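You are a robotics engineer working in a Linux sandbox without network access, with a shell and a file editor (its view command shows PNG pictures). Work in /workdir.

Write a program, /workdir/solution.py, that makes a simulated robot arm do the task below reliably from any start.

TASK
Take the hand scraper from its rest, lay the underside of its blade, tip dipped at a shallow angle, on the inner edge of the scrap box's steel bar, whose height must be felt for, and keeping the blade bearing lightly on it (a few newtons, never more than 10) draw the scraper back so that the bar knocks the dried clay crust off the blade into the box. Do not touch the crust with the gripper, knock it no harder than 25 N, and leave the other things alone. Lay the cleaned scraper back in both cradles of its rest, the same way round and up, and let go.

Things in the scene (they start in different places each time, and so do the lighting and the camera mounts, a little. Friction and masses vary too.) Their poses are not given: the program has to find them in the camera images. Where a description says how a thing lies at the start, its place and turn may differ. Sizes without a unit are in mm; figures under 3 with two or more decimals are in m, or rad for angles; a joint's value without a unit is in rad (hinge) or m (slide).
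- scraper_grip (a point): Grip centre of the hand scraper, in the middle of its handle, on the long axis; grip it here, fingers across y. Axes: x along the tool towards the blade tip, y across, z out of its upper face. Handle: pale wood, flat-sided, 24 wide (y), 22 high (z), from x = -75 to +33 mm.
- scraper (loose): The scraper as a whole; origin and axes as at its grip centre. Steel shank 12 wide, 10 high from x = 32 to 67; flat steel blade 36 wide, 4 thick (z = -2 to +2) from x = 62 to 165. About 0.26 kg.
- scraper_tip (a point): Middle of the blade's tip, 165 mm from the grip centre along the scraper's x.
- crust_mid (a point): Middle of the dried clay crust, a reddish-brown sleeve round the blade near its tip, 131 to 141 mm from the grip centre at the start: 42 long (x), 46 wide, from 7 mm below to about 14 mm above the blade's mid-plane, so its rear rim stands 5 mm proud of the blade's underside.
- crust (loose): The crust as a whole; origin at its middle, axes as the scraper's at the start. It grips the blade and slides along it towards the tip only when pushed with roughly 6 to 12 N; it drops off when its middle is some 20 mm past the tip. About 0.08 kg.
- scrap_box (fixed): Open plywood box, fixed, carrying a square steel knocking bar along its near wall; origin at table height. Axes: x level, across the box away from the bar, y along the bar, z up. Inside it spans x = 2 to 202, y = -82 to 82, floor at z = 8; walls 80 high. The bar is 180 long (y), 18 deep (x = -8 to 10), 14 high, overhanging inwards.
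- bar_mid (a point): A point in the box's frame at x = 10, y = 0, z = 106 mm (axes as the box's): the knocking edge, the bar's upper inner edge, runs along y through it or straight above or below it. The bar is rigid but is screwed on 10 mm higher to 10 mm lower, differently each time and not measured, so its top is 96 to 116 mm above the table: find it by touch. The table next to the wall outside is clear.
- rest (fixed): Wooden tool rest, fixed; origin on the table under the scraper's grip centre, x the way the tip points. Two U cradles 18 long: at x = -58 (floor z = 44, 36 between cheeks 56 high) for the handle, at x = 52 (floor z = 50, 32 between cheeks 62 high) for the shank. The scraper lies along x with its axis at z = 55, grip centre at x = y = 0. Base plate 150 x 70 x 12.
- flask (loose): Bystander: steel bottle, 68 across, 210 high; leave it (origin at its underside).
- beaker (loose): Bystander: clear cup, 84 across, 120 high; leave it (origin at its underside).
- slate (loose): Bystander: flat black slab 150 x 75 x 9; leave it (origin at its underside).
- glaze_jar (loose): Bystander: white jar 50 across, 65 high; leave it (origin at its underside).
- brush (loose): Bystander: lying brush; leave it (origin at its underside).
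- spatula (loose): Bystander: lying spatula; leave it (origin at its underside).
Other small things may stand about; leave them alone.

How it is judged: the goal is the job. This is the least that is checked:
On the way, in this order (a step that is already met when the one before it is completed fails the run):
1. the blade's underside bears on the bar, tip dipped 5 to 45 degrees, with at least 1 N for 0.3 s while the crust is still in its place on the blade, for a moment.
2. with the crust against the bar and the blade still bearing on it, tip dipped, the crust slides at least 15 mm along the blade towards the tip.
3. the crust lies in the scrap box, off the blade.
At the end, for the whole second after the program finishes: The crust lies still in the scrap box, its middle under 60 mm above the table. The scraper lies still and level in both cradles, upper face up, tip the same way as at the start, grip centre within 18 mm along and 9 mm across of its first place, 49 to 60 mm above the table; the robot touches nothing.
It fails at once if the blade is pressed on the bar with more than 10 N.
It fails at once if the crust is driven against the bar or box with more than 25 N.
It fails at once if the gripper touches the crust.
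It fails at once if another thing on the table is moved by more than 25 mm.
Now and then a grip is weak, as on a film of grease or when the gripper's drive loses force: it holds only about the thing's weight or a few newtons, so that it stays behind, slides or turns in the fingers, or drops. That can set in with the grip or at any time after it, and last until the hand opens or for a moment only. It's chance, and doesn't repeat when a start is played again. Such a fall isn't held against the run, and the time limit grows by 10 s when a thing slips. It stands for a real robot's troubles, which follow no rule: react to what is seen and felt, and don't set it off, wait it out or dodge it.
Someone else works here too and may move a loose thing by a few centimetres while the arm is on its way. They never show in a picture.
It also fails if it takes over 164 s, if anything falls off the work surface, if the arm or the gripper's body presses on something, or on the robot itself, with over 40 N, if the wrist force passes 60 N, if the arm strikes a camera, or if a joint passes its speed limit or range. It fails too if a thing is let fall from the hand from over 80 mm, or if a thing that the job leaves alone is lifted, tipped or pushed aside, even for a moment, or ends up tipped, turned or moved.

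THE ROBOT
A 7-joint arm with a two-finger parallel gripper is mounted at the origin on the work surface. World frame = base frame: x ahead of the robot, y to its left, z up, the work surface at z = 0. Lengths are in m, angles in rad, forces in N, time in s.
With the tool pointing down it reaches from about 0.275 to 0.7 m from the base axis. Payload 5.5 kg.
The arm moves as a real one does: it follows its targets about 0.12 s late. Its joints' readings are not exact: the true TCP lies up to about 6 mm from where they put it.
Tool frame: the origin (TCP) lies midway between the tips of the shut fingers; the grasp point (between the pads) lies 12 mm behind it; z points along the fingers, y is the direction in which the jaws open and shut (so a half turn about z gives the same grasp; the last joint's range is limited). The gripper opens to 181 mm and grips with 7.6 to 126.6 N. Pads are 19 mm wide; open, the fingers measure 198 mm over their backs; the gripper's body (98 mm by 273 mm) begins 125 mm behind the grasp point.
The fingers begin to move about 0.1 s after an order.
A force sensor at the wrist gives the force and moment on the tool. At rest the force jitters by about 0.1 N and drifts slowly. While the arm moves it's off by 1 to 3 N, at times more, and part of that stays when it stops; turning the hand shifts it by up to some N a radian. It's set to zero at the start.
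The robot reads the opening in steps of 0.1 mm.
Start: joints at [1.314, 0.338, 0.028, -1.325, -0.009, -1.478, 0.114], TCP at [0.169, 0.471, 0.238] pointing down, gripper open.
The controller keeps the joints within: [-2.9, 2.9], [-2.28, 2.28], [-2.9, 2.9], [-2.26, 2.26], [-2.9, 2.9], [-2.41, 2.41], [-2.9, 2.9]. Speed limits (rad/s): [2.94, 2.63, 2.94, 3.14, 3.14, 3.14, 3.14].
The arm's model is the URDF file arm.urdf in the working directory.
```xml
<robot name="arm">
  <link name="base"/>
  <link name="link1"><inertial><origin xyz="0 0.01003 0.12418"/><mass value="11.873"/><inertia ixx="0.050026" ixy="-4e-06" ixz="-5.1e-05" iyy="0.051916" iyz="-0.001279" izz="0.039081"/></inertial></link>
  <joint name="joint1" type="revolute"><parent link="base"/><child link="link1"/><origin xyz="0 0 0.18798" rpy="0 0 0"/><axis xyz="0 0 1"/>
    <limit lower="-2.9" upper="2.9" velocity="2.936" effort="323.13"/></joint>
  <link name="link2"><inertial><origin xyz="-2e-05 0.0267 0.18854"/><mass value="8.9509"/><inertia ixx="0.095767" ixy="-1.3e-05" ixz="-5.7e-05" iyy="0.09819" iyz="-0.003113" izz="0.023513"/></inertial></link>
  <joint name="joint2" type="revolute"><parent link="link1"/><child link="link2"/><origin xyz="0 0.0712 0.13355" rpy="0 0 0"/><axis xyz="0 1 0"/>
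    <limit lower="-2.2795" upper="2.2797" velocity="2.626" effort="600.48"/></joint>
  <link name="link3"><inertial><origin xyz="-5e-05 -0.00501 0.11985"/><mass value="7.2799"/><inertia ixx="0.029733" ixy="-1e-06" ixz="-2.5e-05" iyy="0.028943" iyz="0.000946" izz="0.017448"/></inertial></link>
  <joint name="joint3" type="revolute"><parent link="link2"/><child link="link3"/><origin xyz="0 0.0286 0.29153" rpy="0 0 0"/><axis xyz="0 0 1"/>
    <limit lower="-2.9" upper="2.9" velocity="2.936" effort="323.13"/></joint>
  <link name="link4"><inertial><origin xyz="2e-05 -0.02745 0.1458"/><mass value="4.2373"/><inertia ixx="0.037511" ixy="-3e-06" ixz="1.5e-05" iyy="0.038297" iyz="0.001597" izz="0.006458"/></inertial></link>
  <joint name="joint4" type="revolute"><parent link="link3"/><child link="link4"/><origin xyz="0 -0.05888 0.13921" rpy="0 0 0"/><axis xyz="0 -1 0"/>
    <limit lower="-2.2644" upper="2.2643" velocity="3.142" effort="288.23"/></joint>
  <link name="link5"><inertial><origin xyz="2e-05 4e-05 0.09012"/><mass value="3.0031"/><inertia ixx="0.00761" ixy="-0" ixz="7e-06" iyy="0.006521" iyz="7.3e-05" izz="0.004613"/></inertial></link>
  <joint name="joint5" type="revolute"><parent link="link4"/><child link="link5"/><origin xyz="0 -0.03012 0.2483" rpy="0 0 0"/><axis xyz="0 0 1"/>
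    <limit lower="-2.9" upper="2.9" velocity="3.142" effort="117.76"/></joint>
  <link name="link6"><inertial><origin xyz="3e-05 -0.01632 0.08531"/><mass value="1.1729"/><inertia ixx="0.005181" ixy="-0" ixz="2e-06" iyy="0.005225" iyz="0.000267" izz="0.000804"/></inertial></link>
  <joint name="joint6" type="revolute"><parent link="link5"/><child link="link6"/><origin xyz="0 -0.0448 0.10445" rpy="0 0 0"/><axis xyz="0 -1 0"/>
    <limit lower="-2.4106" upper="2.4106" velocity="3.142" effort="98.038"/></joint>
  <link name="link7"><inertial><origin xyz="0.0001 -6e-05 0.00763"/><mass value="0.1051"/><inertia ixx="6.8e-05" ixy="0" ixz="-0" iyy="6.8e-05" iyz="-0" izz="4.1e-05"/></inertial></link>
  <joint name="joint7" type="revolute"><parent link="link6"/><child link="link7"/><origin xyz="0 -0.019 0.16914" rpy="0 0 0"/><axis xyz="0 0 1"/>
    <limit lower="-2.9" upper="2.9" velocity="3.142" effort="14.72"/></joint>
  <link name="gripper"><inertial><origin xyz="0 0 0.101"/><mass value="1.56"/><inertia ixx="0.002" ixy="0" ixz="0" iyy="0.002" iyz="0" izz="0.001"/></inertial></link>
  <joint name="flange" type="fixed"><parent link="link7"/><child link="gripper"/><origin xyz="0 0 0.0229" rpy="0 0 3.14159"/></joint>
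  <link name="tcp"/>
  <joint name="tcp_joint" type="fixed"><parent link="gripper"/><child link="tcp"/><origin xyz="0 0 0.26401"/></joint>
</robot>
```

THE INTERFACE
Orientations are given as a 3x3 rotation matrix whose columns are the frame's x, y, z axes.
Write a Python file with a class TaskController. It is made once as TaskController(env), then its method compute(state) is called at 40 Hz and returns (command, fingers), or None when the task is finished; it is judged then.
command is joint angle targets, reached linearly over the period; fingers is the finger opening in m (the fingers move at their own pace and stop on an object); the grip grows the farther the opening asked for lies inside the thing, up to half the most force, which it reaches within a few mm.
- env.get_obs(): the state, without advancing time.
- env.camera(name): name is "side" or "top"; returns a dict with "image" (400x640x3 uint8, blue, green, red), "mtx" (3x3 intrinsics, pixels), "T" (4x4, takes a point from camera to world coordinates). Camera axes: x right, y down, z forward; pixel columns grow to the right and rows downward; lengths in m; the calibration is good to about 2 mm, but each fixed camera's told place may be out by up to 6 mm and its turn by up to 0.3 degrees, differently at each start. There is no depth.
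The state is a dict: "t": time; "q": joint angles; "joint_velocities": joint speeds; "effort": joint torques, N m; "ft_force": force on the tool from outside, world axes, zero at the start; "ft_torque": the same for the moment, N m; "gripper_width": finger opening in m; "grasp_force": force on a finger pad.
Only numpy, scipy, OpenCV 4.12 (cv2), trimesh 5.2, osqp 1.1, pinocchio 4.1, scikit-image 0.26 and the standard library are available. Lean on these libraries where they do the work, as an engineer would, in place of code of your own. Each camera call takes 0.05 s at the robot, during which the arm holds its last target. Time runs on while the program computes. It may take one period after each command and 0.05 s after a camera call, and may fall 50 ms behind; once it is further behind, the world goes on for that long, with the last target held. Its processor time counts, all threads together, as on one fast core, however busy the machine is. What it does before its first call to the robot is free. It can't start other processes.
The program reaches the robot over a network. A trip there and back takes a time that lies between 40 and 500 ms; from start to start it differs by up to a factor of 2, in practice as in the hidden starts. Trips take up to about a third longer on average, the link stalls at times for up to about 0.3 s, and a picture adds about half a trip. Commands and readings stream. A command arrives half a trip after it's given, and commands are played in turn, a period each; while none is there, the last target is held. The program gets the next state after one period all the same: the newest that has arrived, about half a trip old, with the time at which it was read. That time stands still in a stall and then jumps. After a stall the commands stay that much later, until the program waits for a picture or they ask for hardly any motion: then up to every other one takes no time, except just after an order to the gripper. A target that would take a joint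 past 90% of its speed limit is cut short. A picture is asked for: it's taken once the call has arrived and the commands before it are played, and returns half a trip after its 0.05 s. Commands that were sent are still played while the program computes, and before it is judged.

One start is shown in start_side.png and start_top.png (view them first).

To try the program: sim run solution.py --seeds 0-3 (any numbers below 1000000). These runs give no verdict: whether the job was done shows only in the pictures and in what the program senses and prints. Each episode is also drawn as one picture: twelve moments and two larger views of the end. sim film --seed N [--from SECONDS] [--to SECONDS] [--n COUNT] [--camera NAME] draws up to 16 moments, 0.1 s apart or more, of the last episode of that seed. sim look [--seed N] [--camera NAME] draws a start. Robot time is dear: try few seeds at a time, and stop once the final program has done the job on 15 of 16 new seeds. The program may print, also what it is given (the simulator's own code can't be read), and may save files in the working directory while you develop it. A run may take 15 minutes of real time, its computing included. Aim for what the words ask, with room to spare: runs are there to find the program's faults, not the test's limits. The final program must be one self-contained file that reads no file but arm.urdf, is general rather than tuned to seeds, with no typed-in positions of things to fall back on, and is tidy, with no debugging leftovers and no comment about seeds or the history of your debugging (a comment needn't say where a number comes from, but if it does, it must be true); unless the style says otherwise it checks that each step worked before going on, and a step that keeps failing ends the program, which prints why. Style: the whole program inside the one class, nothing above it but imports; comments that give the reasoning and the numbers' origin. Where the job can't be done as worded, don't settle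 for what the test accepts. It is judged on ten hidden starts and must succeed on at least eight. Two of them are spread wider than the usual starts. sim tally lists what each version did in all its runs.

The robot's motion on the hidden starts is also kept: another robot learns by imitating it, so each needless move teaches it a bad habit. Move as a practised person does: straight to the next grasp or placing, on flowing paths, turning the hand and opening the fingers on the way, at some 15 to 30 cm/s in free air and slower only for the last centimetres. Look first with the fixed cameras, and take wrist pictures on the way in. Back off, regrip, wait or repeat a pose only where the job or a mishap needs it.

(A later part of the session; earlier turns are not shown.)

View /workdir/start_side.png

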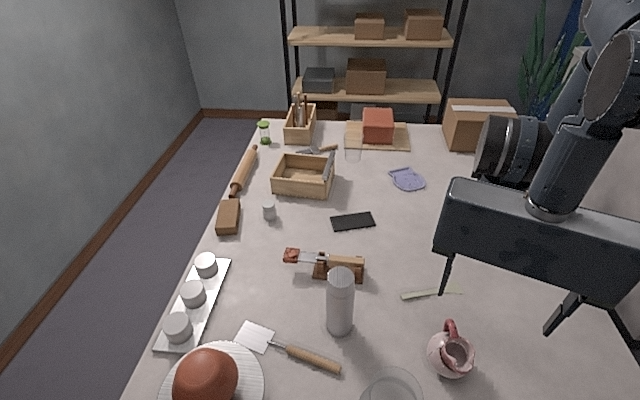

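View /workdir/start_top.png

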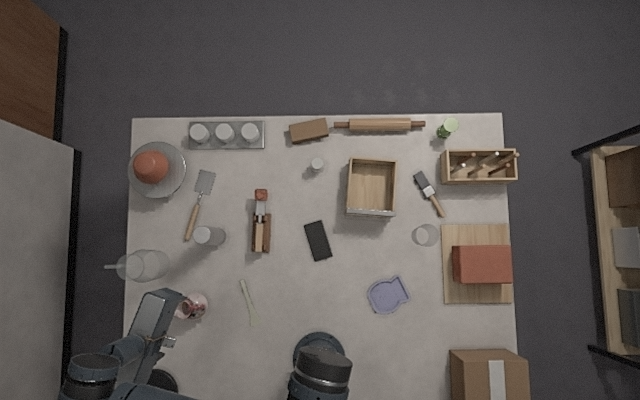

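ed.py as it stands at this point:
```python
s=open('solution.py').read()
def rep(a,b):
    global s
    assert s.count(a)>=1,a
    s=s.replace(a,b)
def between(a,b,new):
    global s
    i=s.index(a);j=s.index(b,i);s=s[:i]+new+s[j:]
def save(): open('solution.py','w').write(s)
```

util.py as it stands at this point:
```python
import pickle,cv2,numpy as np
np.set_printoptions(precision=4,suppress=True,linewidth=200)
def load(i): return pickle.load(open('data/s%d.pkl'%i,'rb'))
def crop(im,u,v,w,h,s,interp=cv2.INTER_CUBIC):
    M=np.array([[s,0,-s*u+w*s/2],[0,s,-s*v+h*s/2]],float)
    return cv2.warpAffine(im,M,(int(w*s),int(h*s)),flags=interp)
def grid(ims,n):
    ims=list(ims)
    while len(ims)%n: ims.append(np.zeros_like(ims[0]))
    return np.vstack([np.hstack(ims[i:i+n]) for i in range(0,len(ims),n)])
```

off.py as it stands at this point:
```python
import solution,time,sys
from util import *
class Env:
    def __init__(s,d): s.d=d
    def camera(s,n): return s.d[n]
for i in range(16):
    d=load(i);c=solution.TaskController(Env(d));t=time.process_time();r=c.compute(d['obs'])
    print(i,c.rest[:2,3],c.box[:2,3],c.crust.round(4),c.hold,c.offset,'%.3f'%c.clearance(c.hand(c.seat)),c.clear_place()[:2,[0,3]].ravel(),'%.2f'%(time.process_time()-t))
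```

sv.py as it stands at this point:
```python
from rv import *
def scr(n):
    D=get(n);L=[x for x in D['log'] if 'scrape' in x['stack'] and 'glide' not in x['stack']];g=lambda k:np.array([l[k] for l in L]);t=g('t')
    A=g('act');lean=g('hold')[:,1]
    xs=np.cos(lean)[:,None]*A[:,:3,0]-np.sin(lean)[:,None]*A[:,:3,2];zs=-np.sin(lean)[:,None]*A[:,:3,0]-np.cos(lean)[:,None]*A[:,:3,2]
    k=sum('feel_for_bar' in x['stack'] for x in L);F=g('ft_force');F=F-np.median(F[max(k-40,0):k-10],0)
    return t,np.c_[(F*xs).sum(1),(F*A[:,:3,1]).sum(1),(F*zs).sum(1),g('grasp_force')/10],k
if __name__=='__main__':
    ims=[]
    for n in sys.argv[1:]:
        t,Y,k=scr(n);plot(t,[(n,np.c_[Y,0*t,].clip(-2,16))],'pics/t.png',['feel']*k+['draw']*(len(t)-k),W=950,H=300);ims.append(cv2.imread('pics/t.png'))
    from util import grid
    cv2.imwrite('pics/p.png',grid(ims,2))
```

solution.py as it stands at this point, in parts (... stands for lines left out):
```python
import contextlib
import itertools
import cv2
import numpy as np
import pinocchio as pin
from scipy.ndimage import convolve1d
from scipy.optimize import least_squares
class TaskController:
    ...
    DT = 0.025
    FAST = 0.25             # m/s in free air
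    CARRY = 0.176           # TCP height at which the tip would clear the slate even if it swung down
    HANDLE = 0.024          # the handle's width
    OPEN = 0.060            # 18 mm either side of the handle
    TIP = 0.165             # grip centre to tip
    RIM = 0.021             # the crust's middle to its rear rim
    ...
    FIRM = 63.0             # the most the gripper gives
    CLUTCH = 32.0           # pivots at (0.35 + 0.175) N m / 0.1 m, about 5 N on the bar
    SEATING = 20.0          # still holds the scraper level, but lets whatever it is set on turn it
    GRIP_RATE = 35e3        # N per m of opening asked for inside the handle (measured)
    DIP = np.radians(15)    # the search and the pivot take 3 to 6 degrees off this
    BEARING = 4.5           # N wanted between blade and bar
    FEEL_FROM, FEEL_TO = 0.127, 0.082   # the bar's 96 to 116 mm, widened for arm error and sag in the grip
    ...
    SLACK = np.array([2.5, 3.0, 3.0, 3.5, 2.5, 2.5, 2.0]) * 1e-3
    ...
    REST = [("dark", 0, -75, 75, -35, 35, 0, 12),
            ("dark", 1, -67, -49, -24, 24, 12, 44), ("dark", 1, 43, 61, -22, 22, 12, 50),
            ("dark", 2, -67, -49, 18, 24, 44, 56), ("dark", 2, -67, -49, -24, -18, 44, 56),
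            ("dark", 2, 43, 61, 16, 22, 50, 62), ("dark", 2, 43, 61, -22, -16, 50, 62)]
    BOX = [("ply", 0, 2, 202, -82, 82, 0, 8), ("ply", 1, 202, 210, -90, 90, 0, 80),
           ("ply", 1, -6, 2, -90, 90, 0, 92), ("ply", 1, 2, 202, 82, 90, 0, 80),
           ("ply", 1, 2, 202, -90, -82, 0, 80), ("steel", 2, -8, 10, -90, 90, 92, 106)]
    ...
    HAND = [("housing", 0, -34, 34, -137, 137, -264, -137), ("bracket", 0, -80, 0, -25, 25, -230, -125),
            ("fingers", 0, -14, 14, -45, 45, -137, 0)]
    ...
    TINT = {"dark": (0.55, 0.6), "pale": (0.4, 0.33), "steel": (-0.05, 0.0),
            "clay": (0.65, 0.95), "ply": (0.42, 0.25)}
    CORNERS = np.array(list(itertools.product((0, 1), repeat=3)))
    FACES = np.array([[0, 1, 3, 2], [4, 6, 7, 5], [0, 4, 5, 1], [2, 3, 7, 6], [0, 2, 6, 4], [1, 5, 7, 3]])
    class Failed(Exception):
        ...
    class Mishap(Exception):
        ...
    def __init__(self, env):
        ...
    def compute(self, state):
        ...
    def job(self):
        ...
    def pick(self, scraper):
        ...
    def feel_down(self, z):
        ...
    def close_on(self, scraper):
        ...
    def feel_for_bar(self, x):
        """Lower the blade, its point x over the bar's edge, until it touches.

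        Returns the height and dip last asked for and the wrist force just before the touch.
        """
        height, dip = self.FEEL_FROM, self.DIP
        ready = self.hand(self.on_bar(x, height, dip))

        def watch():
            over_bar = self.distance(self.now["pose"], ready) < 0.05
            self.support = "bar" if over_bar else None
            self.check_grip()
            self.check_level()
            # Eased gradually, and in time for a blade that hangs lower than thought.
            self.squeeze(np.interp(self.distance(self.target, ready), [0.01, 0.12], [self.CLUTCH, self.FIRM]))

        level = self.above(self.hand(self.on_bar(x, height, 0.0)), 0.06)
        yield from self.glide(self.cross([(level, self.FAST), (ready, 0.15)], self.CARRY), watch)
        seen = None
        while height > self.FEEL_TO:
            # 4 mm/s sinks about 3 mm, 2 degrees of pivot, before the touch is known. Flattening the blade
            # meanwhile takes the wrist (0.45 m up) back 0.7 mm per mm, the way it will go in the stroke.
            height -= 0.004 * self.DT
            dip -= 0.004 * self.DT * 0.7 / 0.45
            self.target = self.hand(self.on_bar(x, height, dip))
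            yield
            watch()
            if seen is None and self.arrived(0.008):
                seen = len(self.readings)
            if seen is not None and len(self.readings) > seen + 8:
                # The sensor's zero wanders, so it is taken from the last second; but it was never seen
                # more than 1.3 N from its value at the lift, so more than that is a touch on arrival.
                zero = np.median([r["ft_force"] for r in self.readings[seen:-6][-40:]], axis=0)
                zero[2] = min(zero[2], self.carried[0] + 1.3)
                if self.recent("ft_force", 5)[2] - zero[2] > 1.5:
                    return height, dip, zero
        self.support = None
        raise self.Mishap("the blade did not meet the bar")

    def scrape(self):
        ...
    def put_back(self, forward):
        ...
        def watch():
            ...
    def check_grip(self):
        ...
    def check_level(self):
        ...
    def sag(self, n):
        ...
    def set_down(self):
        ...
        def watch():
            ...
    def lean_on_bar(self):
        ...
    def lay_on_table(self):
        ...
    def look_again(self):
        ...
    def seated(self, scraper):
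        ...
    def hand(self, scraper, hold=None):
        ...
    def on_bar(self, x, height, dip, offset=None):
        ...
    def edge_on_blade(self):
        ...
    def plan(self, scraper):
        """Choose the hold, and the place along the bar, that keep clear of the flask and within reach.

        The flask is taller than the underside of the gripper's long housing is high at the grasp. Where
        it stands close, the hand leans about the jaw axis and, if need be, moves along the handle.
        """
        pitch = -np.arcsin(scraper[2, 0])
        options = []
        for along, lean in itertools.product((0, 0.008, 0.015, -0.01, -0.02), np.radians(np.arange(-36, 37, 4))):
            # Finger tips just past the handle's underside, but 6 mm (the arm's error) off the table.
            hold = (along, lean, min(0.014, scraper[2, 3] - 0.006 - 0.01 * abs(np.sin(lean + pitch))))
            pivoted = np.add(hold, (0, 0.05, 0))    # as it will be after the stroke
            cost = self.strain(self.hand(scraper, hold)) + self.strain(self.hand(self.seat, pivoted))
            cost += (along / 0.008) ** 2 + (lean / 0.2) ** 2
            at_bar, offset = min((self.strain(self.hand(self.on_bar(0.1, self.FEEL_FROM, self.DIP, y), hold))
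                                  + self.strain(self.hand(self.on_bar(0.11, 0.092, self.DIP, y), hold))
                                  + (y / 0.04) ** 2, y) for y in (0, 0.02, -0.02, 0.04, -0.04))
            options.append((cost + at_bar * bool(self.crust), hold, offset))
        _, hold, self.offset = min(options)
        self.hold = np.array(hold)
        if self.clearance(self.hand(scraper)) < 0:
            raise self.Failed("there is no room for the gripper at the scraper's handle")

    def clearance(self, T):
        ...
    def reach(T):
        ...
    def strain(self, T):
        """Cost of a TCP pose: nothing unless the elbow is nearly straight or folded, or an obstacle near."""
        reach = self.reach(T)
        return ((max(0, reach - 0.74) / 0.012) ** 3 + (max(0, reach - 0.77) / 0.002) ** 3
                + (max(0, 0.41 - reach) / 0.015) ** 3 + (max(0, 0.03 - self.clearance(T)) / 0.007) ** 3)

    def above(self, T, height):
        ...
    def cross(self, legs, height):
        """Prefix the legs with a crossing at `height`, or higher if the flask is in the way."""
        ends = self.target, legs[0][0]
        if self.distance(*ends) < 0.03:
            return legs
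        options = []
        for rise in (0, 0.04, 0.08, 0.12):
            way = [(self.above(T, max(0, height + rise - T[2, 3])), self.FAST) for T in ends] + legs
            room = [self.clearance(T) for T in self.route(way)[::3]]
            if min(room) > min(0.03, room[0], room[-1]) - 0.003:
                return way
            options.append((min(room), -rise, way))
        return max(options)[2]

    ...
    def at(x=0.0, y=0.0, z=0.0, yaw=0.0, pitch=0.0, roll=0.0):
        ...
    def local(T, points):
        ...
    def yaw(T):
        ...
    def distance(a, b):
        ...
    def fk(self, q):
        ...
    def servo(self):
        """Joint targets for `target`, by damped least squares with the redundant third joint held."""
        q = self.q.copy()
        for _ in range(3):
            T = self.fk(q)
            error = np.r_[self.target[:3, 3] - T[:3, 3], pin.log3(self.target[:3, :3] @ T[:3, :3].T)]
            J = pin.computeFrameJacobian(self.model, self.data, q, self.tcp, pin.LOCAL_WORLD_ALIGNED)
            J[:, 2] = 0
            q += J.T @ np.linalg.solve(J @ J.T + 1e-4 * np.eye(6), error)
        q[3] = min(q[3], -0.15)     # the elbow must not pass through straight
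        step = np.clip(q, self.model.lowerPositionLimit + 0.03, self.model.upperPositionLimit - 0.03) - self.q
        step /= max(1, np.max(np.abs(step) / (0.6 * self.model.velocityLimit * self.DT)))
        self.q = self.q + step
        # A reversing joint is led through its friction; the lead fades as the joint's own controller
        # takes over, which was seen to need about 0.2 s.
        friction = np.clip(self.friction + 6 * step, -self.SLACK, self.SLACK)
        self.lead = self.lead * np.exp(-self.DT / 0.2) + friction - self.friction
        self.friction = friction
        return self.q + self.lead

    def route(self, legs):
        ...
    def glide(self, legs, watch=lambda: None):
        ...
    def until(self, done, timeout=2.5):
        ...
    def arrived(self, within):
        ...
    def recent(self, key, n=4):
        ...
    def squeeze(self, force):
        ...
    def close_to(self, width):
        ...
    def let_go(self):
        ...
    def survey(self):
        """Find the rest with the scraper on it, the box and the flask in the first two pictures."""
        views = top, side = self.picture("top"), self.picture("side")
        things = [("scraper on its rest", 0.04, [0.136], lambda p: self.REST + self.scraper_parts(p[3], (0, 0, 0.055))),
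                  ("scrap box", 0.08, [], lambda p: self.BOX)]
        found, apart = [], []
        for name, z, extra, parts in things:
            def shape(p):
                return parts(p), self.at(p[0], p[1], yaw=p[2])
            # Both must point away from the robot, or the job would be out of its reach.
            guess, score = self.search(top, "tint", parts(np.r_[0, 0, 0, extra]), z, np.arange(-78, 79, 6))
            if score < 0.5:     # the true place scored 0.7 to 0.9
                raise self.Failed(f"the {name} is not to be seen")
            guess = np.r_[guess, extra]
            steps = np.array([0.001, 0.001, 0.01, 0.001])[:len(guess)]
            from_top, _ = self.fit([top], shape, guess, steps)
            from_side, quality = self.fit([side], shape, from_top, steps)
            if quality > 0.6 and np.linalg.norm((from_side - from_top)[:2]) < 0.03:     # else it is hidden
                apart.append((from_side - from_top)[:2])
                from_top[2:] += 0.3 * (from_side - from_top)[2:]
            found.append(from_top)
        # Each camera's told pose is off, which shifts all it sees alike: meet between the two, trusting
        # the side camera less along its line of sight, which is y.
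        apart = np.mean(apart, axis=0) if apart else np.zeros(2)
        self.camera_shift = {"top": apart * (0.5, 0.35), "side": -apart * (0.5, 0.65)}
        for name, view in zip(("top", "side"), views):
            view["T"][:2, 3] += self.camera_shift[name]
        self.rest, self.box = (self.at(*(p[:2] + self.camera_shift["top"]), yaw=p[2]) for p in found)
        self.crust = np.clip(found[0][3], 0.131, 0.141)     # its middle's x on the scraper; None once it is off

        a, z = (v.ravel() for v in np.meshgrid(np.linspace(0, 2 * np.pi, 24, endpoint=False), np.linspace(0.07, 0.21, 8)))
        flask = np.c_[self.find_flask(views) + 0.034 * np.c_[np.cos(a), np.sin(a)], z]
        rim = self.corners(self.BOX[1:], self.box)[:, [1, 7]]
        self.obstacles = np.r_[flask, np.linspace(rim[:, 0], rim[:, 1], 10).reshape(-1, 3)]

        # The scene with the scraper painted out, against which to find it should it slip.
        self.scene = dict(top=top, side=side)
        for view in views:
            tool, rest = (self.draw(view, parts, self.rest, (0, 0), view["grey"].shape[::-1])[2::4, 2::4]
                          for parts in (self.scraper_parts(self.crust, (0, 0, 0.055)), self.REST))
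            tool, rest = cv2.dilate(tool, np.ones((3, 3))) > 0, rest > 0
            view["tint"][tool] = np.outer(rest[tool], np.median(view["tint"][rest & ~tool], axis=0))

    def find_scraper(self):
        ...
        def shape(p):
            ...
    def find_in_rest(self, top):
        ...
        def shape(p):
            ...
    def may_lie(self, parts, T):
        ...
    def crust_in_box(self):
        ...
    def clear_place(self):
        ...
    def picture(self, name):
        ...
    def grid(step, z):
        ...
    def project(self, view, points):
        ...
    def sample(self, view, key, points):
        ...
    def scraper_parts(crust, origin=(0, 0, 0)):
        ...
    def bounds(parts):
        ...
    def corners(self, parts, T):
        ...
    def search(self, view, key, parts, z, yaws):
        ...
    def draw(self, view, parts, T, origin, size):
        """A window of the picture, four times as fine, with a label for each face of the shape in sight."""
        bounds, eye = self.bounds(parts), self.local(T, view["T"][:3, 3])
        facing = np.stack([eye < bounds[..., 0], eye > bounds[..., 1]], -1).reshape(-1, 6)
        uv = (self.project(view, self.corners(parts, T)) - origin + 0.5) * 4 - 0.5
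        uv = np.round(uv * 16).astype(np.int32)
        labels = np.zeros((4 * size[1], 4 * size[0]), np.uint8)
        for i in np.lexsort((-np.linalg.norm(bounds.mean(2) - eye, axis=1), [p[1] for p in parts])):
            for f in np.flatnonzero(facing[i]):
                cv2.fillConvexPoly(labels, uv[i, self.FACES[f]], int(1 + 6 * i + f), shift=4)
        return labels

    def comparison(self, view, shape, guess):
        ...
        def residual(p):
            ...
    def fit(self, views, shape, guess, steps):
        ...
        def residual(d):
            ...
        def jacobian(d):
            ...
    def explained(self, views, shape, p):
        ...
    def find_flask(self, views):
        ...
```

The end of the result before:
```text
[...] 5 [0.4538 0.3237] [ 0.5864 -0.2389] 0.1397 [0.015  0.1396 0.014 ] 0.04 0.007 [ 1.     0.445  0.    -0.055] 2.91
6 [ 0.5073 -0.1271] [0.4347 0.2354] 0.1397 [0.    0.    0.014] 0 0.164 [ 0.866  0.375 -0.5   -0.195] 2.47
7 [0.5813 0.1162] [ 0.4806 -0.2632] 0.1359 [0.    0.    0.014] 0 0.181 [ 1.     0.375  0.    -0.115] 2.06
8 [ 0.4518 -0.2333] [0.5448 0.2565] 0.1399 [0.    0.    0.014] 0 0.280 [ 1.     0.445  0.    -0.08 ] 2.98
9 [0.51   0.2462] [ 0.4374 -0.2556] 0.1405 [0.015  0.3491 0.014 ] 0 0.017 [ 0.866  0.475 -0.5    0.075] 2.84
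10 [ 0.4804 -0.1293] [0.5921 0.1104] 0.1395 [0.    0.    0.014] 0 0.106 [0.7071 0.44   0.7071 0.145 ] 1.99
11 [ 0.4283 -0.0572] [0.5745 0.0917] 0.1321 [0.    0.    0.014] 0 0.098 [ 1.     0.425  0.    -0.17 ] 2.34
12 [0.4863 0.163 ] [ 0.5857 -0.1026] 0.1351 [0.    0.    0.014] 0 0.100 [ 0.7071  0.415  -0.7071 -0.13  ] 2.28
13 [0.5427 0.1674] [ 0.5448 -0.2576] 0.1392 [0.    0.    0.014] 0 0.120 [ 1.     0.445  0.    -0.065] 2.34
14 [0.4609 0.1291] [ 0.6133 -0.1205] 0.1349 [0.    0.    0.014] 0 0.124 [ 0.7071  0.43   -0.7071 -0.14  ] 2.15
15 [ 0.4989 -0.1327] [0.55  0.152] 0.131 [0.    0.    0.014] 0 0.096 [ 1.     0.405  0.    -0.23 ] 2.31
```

```bash
cd /workdir; python - <<'E'
from ed import *
rep("(max(0, reach - 0.77) / 0.002) ** 3","(max(0, reach - 0.775) / 0.001) ** 3")
rep("(max(0, 0.03 - self.clearance(T)) / 0.007) ** 3","(max(0, 0.03 - self.clearance(T)) / 0.007) ** 4")
rep("itertools.product((0, 0.008, 0.015, -0.01, -0.02), np.radians(np.arange(-36, 37, 4)))","itertools.product((0, 0.008, 0.017, -0.012, -0.024), np.radians(np.arange(-39, 37, 3)))")
rep("(0, 0.02, -0.02, 0.04, -0.04)","(0, 0.025, -0.025, 0.045, -0.045)")
rep('''            J[:, 2] = 0
            q += J.T @ np.linalg.solve(J @ J.T + 1e-4 * np.eye(6), error)''','''            J[:, 2] = 0
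            J[3:], error[3:] = 0.3 * J[3:], 0.3 * error[3:]     # at full stretch, give up lean before place
            q += J.T @ np.linalg.solve(J @ J.T + 1e-4 * np.eye(6), error)''')
save()
E
cat > off3.py <<'E'
import solution
from util import *
class Env:
    def __init__(s,d): s.d=d
    def camera(s,n): return s.d[n]
rng=np.random.default_rng(0)
for i in range(16):
    d=load(i);c=solution.TaskController(Env(d));c.survey();sh=lambda p:(c.BOX,c.at(p[0],p[1],yaw=p[2]));st=np.array([.001,.001,.01]);o=[]
    p0=np.r_[c.box[:2,3],c.yaw(c.box)]
    for n in('top','side'):
        v=c.picture(n)
        r=[c.fit([v],sh,p0+rng.normal(0,1,3)*[.004,.006,.03],st) for k in range(5)]
        o.append('%s mean %s sd %s q %.2f-%.2f'%(n,(np.mean([x[0]-p0 for x in r],0)/st).round(1),(np.std([x[0] for x in r],0)/st).round(1),min(x[1] for x in r),max(x[1] for x in r)))
    print(i,*o)
E
python off3.py
cat > off4.py <<'E'
import solution,sys
from util import *
rng=np.random.default_rng(1);U=rng.uniform
d=load(0);W=float(sys.argv[1]);rows=[]
def u(a,b): m,h=(a+b)/2,(b-a)/2*W;return U(m-h,m+h)
while len(rows)<80:
    c=solution.TaskController(None);sg=rng.choice([1,1,-1])
    c.rest=c.at(u(.42,.58),sg*u(.06,.33),yaw=u(-.27,.27));c.box=c.at(u(.43,.61),-sg*u(.09,.28),yaw=u(-.27,.27));f=np.array([u(.40,.49),u(.35,.445),0])
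    l=c.local(c.rest,f);b=c.local(c.box,f)
    if np.hypot(max(-.075-l[0],l[0]-.165,0),l[1])<.095 or np.hypot(max(-b[0],b[0]-.21,0),max(abs(b[1])-.09,0))<.06 or abs(c.rest[1,3]-c.box[1,3])<.16: continue
    a,z=(v.ravel() for v in np.meshgrid(np.linspace(0,2*np.pi,24,endpoint=False),np.linspace(.07,.21,8)))
    rim=c.corners(c.BOX[1:],c.box)[:,[1,7]];c.obstacles=np.r_[np.c_[f[:2]+.034*np.c_[np.cos(a),np.sin(a)],z],np.linspace(rim[:,0],rim[:,1],10).reshape(-1,3)]
    c.crust=.136;c.seat=S=c.rest@c.at(z=.055)
    try: c.plan(S)
    except c.Failed: pass
    c.q=d['obs']['q'].copy();c.target=c.fk(c.q);g=c.hand(S);room=[];err=[];vel=0
    def go(legs):
        global vel
        for c.target in c.route(legs):
            q0=c.q;c.servo();T=c.fk(c.q);room.append(c.clearance(T));err.append(np.linalg.norm(T[:3,3]-c.target[:3,3]));vel=max(vel,np.max(abs(c.q-q0)/.025/c.model.velocityLimit))
    go(c.cross([(c.above(g,.1),.25),(c.above(g,.025),.2),(g,.07)],.16));go([(c.hand(S@c.at(.005,0,.014)),.03)])
    go(c.cross([(c.above(c.hand(c.on_bar(.098,.127,0)),.06),.25),(c.hand(c.on_bar(.098,.127,c.DIP)),.15)],c.CARRY));r1=c.reach(c.target)
    go([(c.hand(c.on_bar(.098,.094,c.DIP-.05)),.02),(c.hand(c.on_bar(.175,.092,c.DIP-.05)),.05)]);c.hold[1]+=.045
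    s=c.hand(S@c.at(.004,0,.003));go(c.cross([(c.above(s,.09),.25),(c.above(s,.02),.15),(s,.03)],c.CARRY))
    rows.append((min(room),max(err),vel,r1,c.reach(g),c.hold[0],np.degrees(c.hold[1]-.045),*l[:2],c.clearance(g)))
R=np.array(rows);print('room err vel reachbar reachgrip along lean flask_xy clear_g');print(R[np.argsort(R[:,0])[:9]].round(3));print(R[np.argsort(-R[:,1])[:3]].round(3))
E
python off4.py 1 & python off4.py 1.4 > o2.txt; wait; cat o2.txt
```

```text
0 top mean [ 0.1  0.6 -0.2] sd [0.2 0.3 0.1] q 0.91-0.91 side mean [-0.7 -0.4  1.1] sd [0.  0.1 0.1] q 0.94-0.94
1 top mean [-0.   0.2  0.4] sd [0.1 0.1 0. ] q 0.91-0.91 side mean [-1.7 -0.2 -0.5] sd [0.1 0.3 0.2] q 0.81-0.88
2 top mean [ 0.4  1.5 -0.3] sd [0.1 0.1 0.1] q 0.88-0.89 side mean [-0.6 -1.   0.5] sd [0.1 0.2 0.1] q 0.95-0.95
3 top mean [ 0.3 -3.6  0.2] sd [0.2 4.3 0.2] q 0.91-0.92 side mean [ 0.6 -5.2 -0.5] sd [0.4 0.2 0.1] q 0.84-0.88
4 top mean [ 0.6  4.5 -0.5] sd [1.3 5.4 0.1] q 0.90-0.90 side mean [-1.4 -0.2  1.1] sd [0.  0.2 0.1] q 0.93-0.93
5 top mean [-0.2 -1.4 -0.3] sd [0.1 1.4 0. ] q 0.94-0.94 side mean [ 2.2 -2.1  0.6] sd [0.2 0.7 0.3] q 0.82-0.89
6 top mean [ 0.2 -0.1  0.9] sd [0.  0.1 0.1] q 0.96-0.96 side mean [ 3.   2.7 -2.2] sd [0.6 0.1 0.1] q 0.75-0.76
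7 top mean [ 3.9 -1.3  0. ] sd [8.3 2.5 0.1] q 0.89-0.92 side mean [-0.7 -1.4 -0.2] sd [0.  0.3 0.1] q 0.76-0.86
8 top mean [-0.1  1.6 -0.2] sd [0.1 0.8 0.1] q 0.89-0.90 side mean [ 0.2 -1.7  0. ] sd [0.1 0.1 0.1] q 0.92-0.93
9 top mean [2.7 0.2 0.2] sd [4.9 0.5 0.3] q 0.84-0.91 side mean [-0.4 17.4  0.2] sd [1.  3.  0.5] q 0.55-0.60
10 top mean [ 0.2 -0.1  0.1] sd [0.3 0.1 0.1] q 0.87-0.92 side mean [ 0.2  0.7 -0.3] sd [0.3 0.2 0.2] q 0.73-0.80
11 top mean [-0.   0.1 -0.2] sd [0.4 1.4 0.1] q 0.90-0.91 side mean [ 0.6 -0.6  0.1] sd [0.1 0.2 0.1] q 0.74-0.81
12 top mean [ 0.1  0.2 -0.2] sd [0.1 0.2 0.1] q 0.92-0.93 side mean [ 3.1 -0.9  0.2] sd [0.1 0.3 0.2] q 0.93-0.94
13 top mean [ 0.1 -0.6 -0.1] sd [0.  0.4 0.1] q 0.94-0.95 side mean [-0.  -0.8 -0.1] sd [0.1 0.6 0.3] q 0.79-0.84
14 top mean [ 0.1 -0.1  0. ] sd [0.1 0.2 0. ] q 0.87-0.88 side mean [ 0.4 -2.8  0. ] sd [0.  0.1 0.1] q 0.82-0.84
15 top mean [ 0.   0.1 -0.1] sd [0.2 1.  0.1] q 0.94-0.94 side mean [ 0.2 -1.1  0.4] sd [0.2 0.8 0.5] q 0.92-0.92
room err vel reachbar reachgrip along lean flask_xy clear_g
[[  0.005   0.      0.277   0.678   0.744   0.017  24.     -0.003   0.117   0.008]
 [  0.008   0.024   0.399   0.488   0.38   -0.024 -21.      0.018   0.099   0.022]
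 [  0.015   0.      0.285   0.762   0.702   0.017  21.     -0.019   0.134   0.017]
 [  0.017   0.065   0.446   0.464   0.389  -0.024 -27.      0.013   0.128   0.03 ]
 [  0.019   0.      0.327   0.765   0.718   0.017  18.     -0.03    0.099   0.021]
 [  0.022   0.      0.284   0.541   0.459   0.     -9.      0.059   0.18    0.029]
 [  0.024   0.      0.27    0.634   0.517   0.     -3.     -0.002   0.62    0.304]
 [  0.025   0.      0.317   0.681   0.726   0.008  15.     -0.023   0.187   0.025]
 [  0.026   0.      0.207   0.59    0.552   0.     -3.     -0.143   0.416   0.095]]
[[  0.017   0.065   0.446   0.464   0.389  -0.024 -27.      0.013   0.128   0.03 ]
 [  0.008   0.024   0.399   0.488   0.38   -0.024 -21.      0.018   0.099   0.022]
 [  0.019   0.      0.327   0.765   0.718   0.017  18.     -0.03    0.099   0.021]]
room err vel reachbar reachgrip along lean flask_xy clear_g
[[ -0.014   0.      0.311   0.721   0.519   0.017  -3.      0.042   0.397   0.138]
 [ -0.013   0.147   0.6     0.497   0.381  -0.024 -33.     -0.002   0.109   0.028]
 [  0.008   0.04    0.6     0.448   0.395  -0.024 -30.     -0.012   0.18    0.029]
 [  0.021   0.04    0.379   0.484   0.421   0.    -27.      0.04    0.098   0.027]
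 [  0.022   0.      0.217   0.684   0.627   0.008  18.     -0.027   0.176   0.023]
 [  0.024   0.      0.285   0.638   0.51    0.     -3.      0.019   0.63    0.362]
 [  0.024   0.      0.213   0.634   0.56    0.      0.     -0.162   0.416   0.084]
 [  0.025   0.      0.313   0.487   0.46    0.     -9.      0.079   0.156   0.035]
 [  0.025   0.      0.264   0.608   0.562   0.      0.     -0.064   0.751   0.326]]
[[ -0.013   0.147   0.6     0.497   0.381  -0.024 -33.     -0.002   0.109   0.028]
 [  0.008   0.04    0.6     0.448   0.395  -0.024 -30.     -0.012   0.18    0.029]
 [  0.021   0.04    0.379   0.484   0.421   0.    -27.      0.04    0.098   0.027]]
```

```bash
cd /workdir; python - <<'E'
from ed import *
rep('''                cv2.fillConvexPoly(labels, uv[i, self.FACES[f]], int(1 + 6 * i + f), shift=4)''','''                # The box's faces share a label, or a thin wall could be fitted onto the table beside it.
                label = 255 if parts[i][0] == "ply" else int(1 + 6 * i + f)
                cv2.fillConvexPoly(labels, uv[i, self.FACES[f]], label, shift=4)''')
rep('''            way = [(self.above(T, max(0, height + rise - T[2, 3])), self.FAST) for T in ends] + legs
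''','''            a, b = (self.above(T, max(0, height + rise - T[2, 3])) for T in ends)
            # Bow outwards where the straight way would fold the elbow too far.
            middle = self.at(*(b - a)[:3, 3] / 2) @ a
            middle[:3, :3] = a[:3, :3] @ pin.exp3(pin.log3(a[:3, :3].T @ b[:3, :3]) / 2)
            while self.reach(middle) < min(0.43, self.reach(a), self.reach(b)):
                middle[:2, 3] *= 1.02
            way = [(T, self.FAST) for T in (a, middle, b)] + legs
''')
between("            at_bar, offset = min(","            options.append((cost + at_bar",'''            stroke = (0.1, self.FEEL_FROM, self.DIP), (0.175, 0.096, self.DIP - 0.05)    # its first and last pose
            at_bar, offset = min((sum(self.strain(self.hand(self.on_bar(*p, y), hold)) for p in stroke)
                                  + self.strain(self.hand(self.on_bar(0.11, 0.092, self.DIP, y), hold))
                                  + (y / 0.04) ** 2, y) for y in (0, 0.025, -0.025, 0.045, -0.045))
''')
rep('''            stroke = (0.1, self.FEEL_FROM, self.DIP), (0.175, 0.096, self.DIP - 0.05)    # its first and last pose
''','')
rep('''                                  + self.strain(self.hand(self.on_bar(0.11, 0.092, self.DIP, y), hold))
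''','')
between("        pitch = -np.arcsin(scraper[2, 0])","        _, hold, self.offset",'''        pitch = -np.arcsin(scraper[2, 0])
        # The extremes of the work at the bar: highest, lowest, and the end of the stroke.
        stroke = [(0.1, self.FEEL_FROM, self.DIP), (0.11, 0.092, self.DIP - 0.05), (0.175, 0.092, self.DIP - 0.05)]
        holds = itertools.product((0, 0.008, 0.017, -0.012, -0.024), np.radians(np.arange(-39, 37, 3)))
        best = (np.inf,)
        for awkward, along, lean in sorted(((a / 0.008) ** 2 + (b / 0.2) ** 2, a, b) for a, b in holds):
            if awkward >= best[0]:
                break
            # Finger tips just past the handle's underside, but 6 mm (the arm's error) off the table.
            hold = (along, lean, min(0.014, scraper[2, 3] - 0.006 - 0.01 * abs(np.sin(lean + pitch))))
            pivoted = np.add(hold, (0, 0.05, 0))    # as it will be after the stroke
            cost = awkward + self.strain(self.hand(scraper, hold)) + self.strain(self.hand(self.seat, pivoted))
            for y in (0, 0.025, -0.025, 0.045, -0.045) if cost < best[0] else ():
                at_bar = sum(self.strain(self.hand(self.on_bar(*p, y), hold)) for p in stroke) if self.crust else 0
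                best = min(best, (cost + at_bar + (y / 0.04) ** 2, hold, y))
''')
rep("self.offset = min(options)","self.offset = best")
save()
E
python off3.py & python off4.py 1 >o1.txt & python off4.py 1.4 > o2.txt; wait; cat o1.txt o2.txt; python off.py
```

```text
0 top mean [ 0.1  0.2 -0.1] sd [0.1 0.3 0.1] q 0.79-0.80 side mean [-0.7 -0.5  0.1] sd [0.  0.1 0.1] q 0.82-0.83
1 top mean [0.1 0.1 0.9] sd [0.4 0.4 0.1] q 0.83-0.83 side mean [-1.9  0.6 -1.6] sd [0.2 0.4 0.2] q 0.69-0.78
2 top mean [ 0.2  0.7 -0.3] sd [0.1 0.4 0.3] q 0.76-0.78 side mean [-0.8 -2.   0.5] sd [0.1 0.3 0.2] q 0.76-0.77
3 top mean [-0.1 -0.1 -0.3] sd [0.1 0.7 0.2] q 0.77-0.77 side mean [ 1.4 -5.1  1.3] sd [0.1 0.5 0.2] q 0.69-0.75
4 top mean [-0.   0.9 -0.4] sd [0.3 0.4 0.1] q 0.80-0.80 side mean [-1.4 -1.6  0.7] sd [0.2 0.3 0.2] q 0.72-0.73
5 top mean [-0.2 -0.8 -1. ] sd [0.  0.4 0.4] q 0.81-0.81 side mean [ 2.6 -5.   3.8] sd [0.3 1.6 1.1] q 0.66-0.74
6 top mean [ 0.1 -0.3  0.2] sd [0.1 0.2 0.1] q 0.91-0.91 side mean [ 1.9  5.7 -2.7] sd [0.1 0.6 0.3] q 0.51-0.51
7 top mean [-0.1  0.6 -1.2] sd [0.3 0.6 0.3] q 0.80-0.81 side mean [ 0.1 -2.7  2.3] sd [0.2 0.8 0.5] q 0.56-0.69
8 top mean [-0.2 -0.2  0.3] sd [0.2 0.4 0.2] q 0.80-0.81 side mean [-0.2  0.9  0.2] sd [0.1 0.1 0.1] q 0.87-0.89
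9 top mean [ 0.1 -0.4  0. ] sd [0.  0.3 0.1] q 0.79-0.79 side mean [ 1.4  7.1 -1.6] sd [0.4 0.3 0.4] q 0.43-0.50
10 top mean [ 0.  -0.5  0.2] sd [0.1 0.4 0.2] q 0.78-0.83 side mean [ 1.  -0.4 -0.1] sd [0.4 0.4 0.3] q 0.60-0.67
11 top mean [ 0.   0.3 -0.2] sd [0.2 0.8 0.5] q 0.82-0.83 side mean [ 0.7 -0.8  0.1] sd [0.2 0.8 0.5] q 0.58-0.67
12 top mean [-0.1 -0.4 -0.5] sd [0.2 0.4 0.1] q 0.80-0.82 side mean [ 3.1 -0.7  1.2] sd [0.4 0.5 0.5] q 0.69-0.70
13 top mean [ 0.  -0.1 -0.9] sd [0.1 0.3 0.2] q 0.86-0.86 side mean [ 0.5 -4.4  1.9] sd [0.2 1.6 0.8] q 0.66-0.71
14 top mean [-0.5 -0.4 -0.1] sd [0.2 0.6 0.4] q 0.72-0.74 side mean [ 0.4 -3.2  0.9] sd [0.3 0.3 0.3] q 0.57-0.59
15 top mean [ 0.2  0.9 -0.5] sd [0.1 0.7 0.3] q 0.86-0.87 side mean [ 1.  -1.  -0.9] sd [0.2 0.8 0.5] q 0.60-0.61
room err vel reachbar reachgrip along lean flask_xy clear_g
[[  0.005   0.      0.277   0.678   0.744   0.017  24.     -0.003   0.117   0.008]
 [  0.008   0.024   0.328   0.488   0.38   -0.024 -21.      0.018   0.099   0.022]
 [  0.015   0.      0.285   0.762   0.702   0.017  21.     -0.019   0.134   0.017]
 [  0.017   0.034   0.379   0.479   0.389  -0.024 -27.      0.013   0.128   0.03 ]
 [  0.019   0.      0.327   0.765   0.718   0.017  18.     -0.03    0.099   0.021]
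 [  0.022   0.      0.284   0.541   0.459   0.     -9.      0.059   0.18    0.029]
 [  0.025   0.      0.317   0.681   0.726   0.008  15.     -0.023   0.187   0.025]
 [  0.026   0.      0.207   0.59    0.552   0.     -3.     -0.143   0.416   0.095]
 [  0.026   0.      0.278   0.616   0.498   0.     -6.     -0.002   0.62    0.305]]
[[  0.017   0.034   0.379   0.479   0.389  -0.024 -27.      0.013   0.128   0.03 ]
 [  0.008   0.024   0.328   0.488   0.38   -0.024 -21.      0.018   0.099   0.022]
 [  0.019   0.      0.327   0.765   0.718   0.017  18.     -0.03    0.099   0.021]]
room err vel reachbar reachgrip along lean flask_xy clear_g
[[ -0.014   0.      0.385   0.698   0.447   0.008 -12.      0.042   0.397   0.155]
 [ -0.013   0.059   0.6     0.497   0.381  -0.024 -33.     -0.002   0.109   0.028]
 [  0.008   0.04    0.6     0.448   0.395  -0.024 -30.     -0.012   0.18    0.029]
 [  0.02    0.      0.27    0.518   0.446  -0.012 -21.      0.04    0.098   0.031]
 [  0.022   0.      0.217   0.684   0.627   0.008  18.     -0.027   0.176   0.023]
 [  0.025   0.      0.303   0.487   0.46    0.     -9.      0.079   0.156   0.035]
 [  0.025   0.      0.263   0.718   0.66    0.      6.     -0.075   0.159   0.025]
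 [  0.025   0.      0.294   0.62    0.493   0.     -6.      0.019   0.63    0.364]
 [  0.027   0.      0.292   0.688   0.495   0.     -3.      0.186   0.455   0.152]]
[[ -0.013   0.059   0.6     0.497   0.381  -0.024 -33.     -0.002   0.109   0.028]
 [  0.008   0.04    0.6     0.448   0.395  -0.024 -30.     -0.012   0.18    0.029]
 [  0.028   0.      0.332   0.608   0.724   0.      0.     -0.173   0.053   0.063]]
0 [ 0.4584 -0.0922] [0.4984 0.2779] 0.1384 [ 0.     -0.1047  0.014 ] 0 0.164 [ 1.     0.395  0.    -0.225] 2.49
1 [0.4648 0.3115] [ 0.5874 -0.2715] 0.1319 [0.008  0.2094 0.014 ] 0.045 0.026 [ 0.7071  0.505  -0.7071  0.08  ] 2.83
2 [ 0.455  -0.2933] [0.5327 0.2868] 0.1349 [0.    0.    0.014] -0.025 0.364 [ 1.     0.445  0.    -0.055] 2.35
3 [0.4993 0.1755] [ 0.553  -0.2623] 0.1396 [0.008  0.1571 0.014 ] 0 0.025 [ 0.9659  0.425   0.2588 -0.15  ] 1.95
4 [ 0.5485 -0.1287] [0.5461 0.1677] 0.1395 [0.    0.    0.014] 0 0.101 [0.7071 0.39   0.7071 0.18  ] 2.43
5 [0.4539 0.3229] [ 0.5854 -0.2402] 0.1397 [0.017  0.1571 0.014 ] 0.045 0.011 [ 1.     0.445  0.    -0.055] 2.51
6 [ 0.5062 -0.1281] [0.432  0.2346] 0.1397 [0.    0.    0.014] 0 0.165 [ 0.866  0.38  -0.5   -0.2  ] 1.66
7 [0.5814 0.1158] [ 0.4792 -0.2672] 0.1359 [0.    0.    0.014] 0 0.182 [ 0.9659  0.45    0.2588 -0.12  ] 1.44
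8 [ 0.4516 -0.2323] [0.544  0.2547] 0.1399 [0.    0.    0.014] 0 0.277 [ 1.     0.445  0.    -0.08 ] 1.72
9 [0.51   0.2462] [ 0.436  -0.2508] 0.1405 [0.017  0.3665 0.014 ] 0 0.020 [ 0.866  0.475 -0.5    0.075] 1.86
10 [ 0.4808 -0.1297] [0.5906 0.1116] 0.1395 [0.    0.    0.014] 0 0.105 [0.7071 0.44   0.7071 0.145 ] 1.64
11 [ 0.4284 -0.0572] [0.5737 0.093 ] 0.1321 [0.    0.    0.014] 0 0.098 [ 1.     0.425  0.    -0.17 ] 1.68
12 [0.4863 0.1628] [ 0.5846 -0.1023] 0.1351 [0.    0.    0.014] 0 0.095 [ 0.7071  0.4    -0.7071 -0.12  ] 1.69
13 [0.5433 0.1662] [ 0.5437 -0.2581] 0.1392 [0.    0.    0.014] 0 0.118 [ 1.     0.445  0.    -0.065] 1.76
14 [0.4604 0.1292] [ 0.6124 -0.1209] 0.1349 [0.    0.    0.014] 0 0.123 [ 0.7071  0.43   -0.7071 -0.14  ] 1.96
15 [ 0.4991 -0.1328] [0.5487 0.1535] 0.131 [0.    0.    0.014] 0 0.097 [ 1.     0.405  0.    -0.235] 2.38
```

```bash
cd /workdir; python - <<'E'
from ed import *
rep("        level = self.above(self.hand(self.on_bar(x, height, 0.0)), 0.06)\n","")
rep("self.cross([(level, self.FAST), (ready, 0.15)], self.CARRY)","self.cross([(self.above(ready, 0.04), self.FAST), (ready, 0.12)], self.CARRY)")
rep("if quality > 0.6 and np.linalg.norm((from_side","if quality > 0.5 and np.linalg.norm((from_side")
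save()
E
sed -i 's/c.above(c.hand(c.on_bar(.098,.127,0)),.06)/c.above(c.hand(c.on_bar(.098,.127,c.DIP)),.04)/' off4.py
python off4.py 1 >o1.txt & python off4.py 1.4 > o2.txt; wait; cat o1.txt o2.txt
sim run dev.py --seeds 100-107 | tee out.txt | grep -v drawn; python sv.py $(grep -o 'LOG [0-9]*' out.txt | cut -c5-)
```

View /workdir/pics/p.png

```text
room err vel reachbar reachgrip along lean flask_xy clear_g
[[  0.005   0.      0.264   0.678   0.744   0.017  24.     -0.003   0.117   0.008]
 [  0.008   0.024   0.296   0.488   0.38   -0.024 -21.      0.018   0.099   0.022]
 [  0.015   0.      0.246   0.762   0.702   0.017  21.     -0.019   0.134   0.017]
 [  0.017   0.034   0.335   0.479   0.389  -0.024 -27.      0.013   0.128   0.03 ]
 [  0.019   0.      0.281   0.765   0.718   0.017  18.     -0.03    0.099   0.021]
 [  0.022   0.      0.237   0.541   0.459   0.     -9.      0.059   0.18    0.029]
 [  0.025   0.      0.317   0.681   0.726   0.008  15.     -0.023   0.187   0.025]
 [  0.026   0.      0.207   0.59    0.552   0.     -3.     -0.143   0.416   0.095]
 [  0.026   0.      0.278   0.616   0.498   0.     -6.     -0.002   0.62    0.305]]
[[  0.017   0.034   0.335   0.479   0.389  -0.024 -27.      0.013   0.128   0.03 ]
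 [  0.008   0.024   0.296   0.488   0.38   -0.024 -21.      0.018   0.099   0.022]
 [  0.019   0.      0.281   0.765   0.718   0.017  18.     -0.03    0.099   0.021]]
room err vel reachbar reachgrip along lean flask_xy clear_g
[[ -0.014   0.      0.346   0.698   0.447   0.008 -12.      0.042   0.397   0.155]
 [ -0.013   0.059   0.571   0.497   0.381  -0.024 -33.     -0.002   0.109   0.028]
 [  0.008   0.04    0.6     0.448   0.395  -0.024 -30.     -0.012   0.18    0.029]
 [  0.02    0.      0.27    0.518   0.446  -0.012 -21.      0.04    0.098   0.031]
 [  0.022   0.      0.2     0.684   0.627   0.008  18.     -0.027   0.176   0.023]
 [  0.025   0.      0.264   0.487   0.46    0.     -9.      0.079   0.156   0.035]
 [  0.025   0.      0.197   0.718   0.66    0.      6.     -0.075   0.159   0.025]
 [  0.025   0.      0.294   0.62    0.493   0.     -6.      0.019   0.63    0.364]
 [  0.027   0.      0.278   0.688   0.495   0.     -3.      0.186   0.455   0.152]]
[[ -0.013   0.059   0.571   0.497   0.381  -0.024 -33.     -0.002   0.109   0.028]
 [  0.008   0.04    0.6     0.448   0.395  -0.024 -30.     -0.012   0.18    0.029]
 [  0.034   0.      0.377   0.739   0.467   0.     -6.      0.011   0.653   0.354]]
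seed 100: ran (36.51 s, 0.76 s of it while the program computed)
  peaks (forces smoothed over 0.04 s; joint_speed as a share of its limit): {'wrist_N': 12.16, 'joint_speed': 0.26}
  printed:
    hold [0.    0.    0.014] offset 0 clear 0.131 | Done by feel; the crust cannot be seen in the box.
    LOG 19549451040
seed 101: ran (31.41 s, 0.63 s of it while the program computed)
  peaks (forces smoothed over 0.04 s; joint_speed as a share of its limit): {'wrist_N': 10.28, 'joint_speed': 0.31}
  printed:
    hold [0.    0.    0.014] offset 0 clear 0.102 | Done.
    LOG 19539873303
seed 102: ran (36.39 s, 0.62 s of it while the program computed)
  peaks (forces smoothed over 0.04 s; joint_speed as a share of its limit): {'wrist_N': 10.03, 'joint_speed': 0.23}
  printed:
    hold [0.    0.    0.014] offset 0 clear 0.182 | Done.
    LOG 19541875181
seed 103: ran (32.45 s, 0.67 s of it while the program computed)
  peaks (forces smoothed over 0.04 s; joint_speed as a share of its limit): {'wrist_N': 10.03, 'joint_speed': 0.21}
  printed:
    hold [0.    0.    0.014] offset 0 clear 0.078 | Done.
    LOG 19538950327
seed 104: ran (28.09 s, 0.71 s of it while the program computed)
  peaks (forces smoothed over 0.04 s; joint_speed as a share of its limit): {'wrist_N': 13.04, 'joint_speed': 0.23}
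  printed:
    hold [ 0.    -0.105  0.014] offset 0 clear 0.153 | Done.
    LOG 19576996482
seed 105: ran (35.49 s, 0.77 s of it while the program computed)
  peaks (forces smoothed over 0.04 s; joint_speed as a share of its limit): {'wrist_N': 12.11, 'joint_speed': 0.23}
  printed:
    hold [0.    0.    0.014] offset 0 clear 0.093 | Done.
    LOG 19584461420
seed 106: ran (33.12 s, 0.7 s of it while the program computed)
  peaks (forces smoothed over 0.04 s; joint_speed as a share of its limit): {'wrist_N': 10.39, 'joint_speed': 0.2}
  printed:
    hold [0.    0.    0.014] offset 0 clear 0.059 | Done.
    LOG 19586453284
seed 107: ran (34.86 s, 0.79 s of it while the program computed)
  peaks (forces smoothed over 0.04 s; joint_speed as a share of its limit): {'wrist_N': 10.83, 'joint_speed': 0.26}
  printed:
    hold [ 0.    -0.105  0.014] offset 0 clear 0.307 | Done.
    LOG 19590764990
8 run
```

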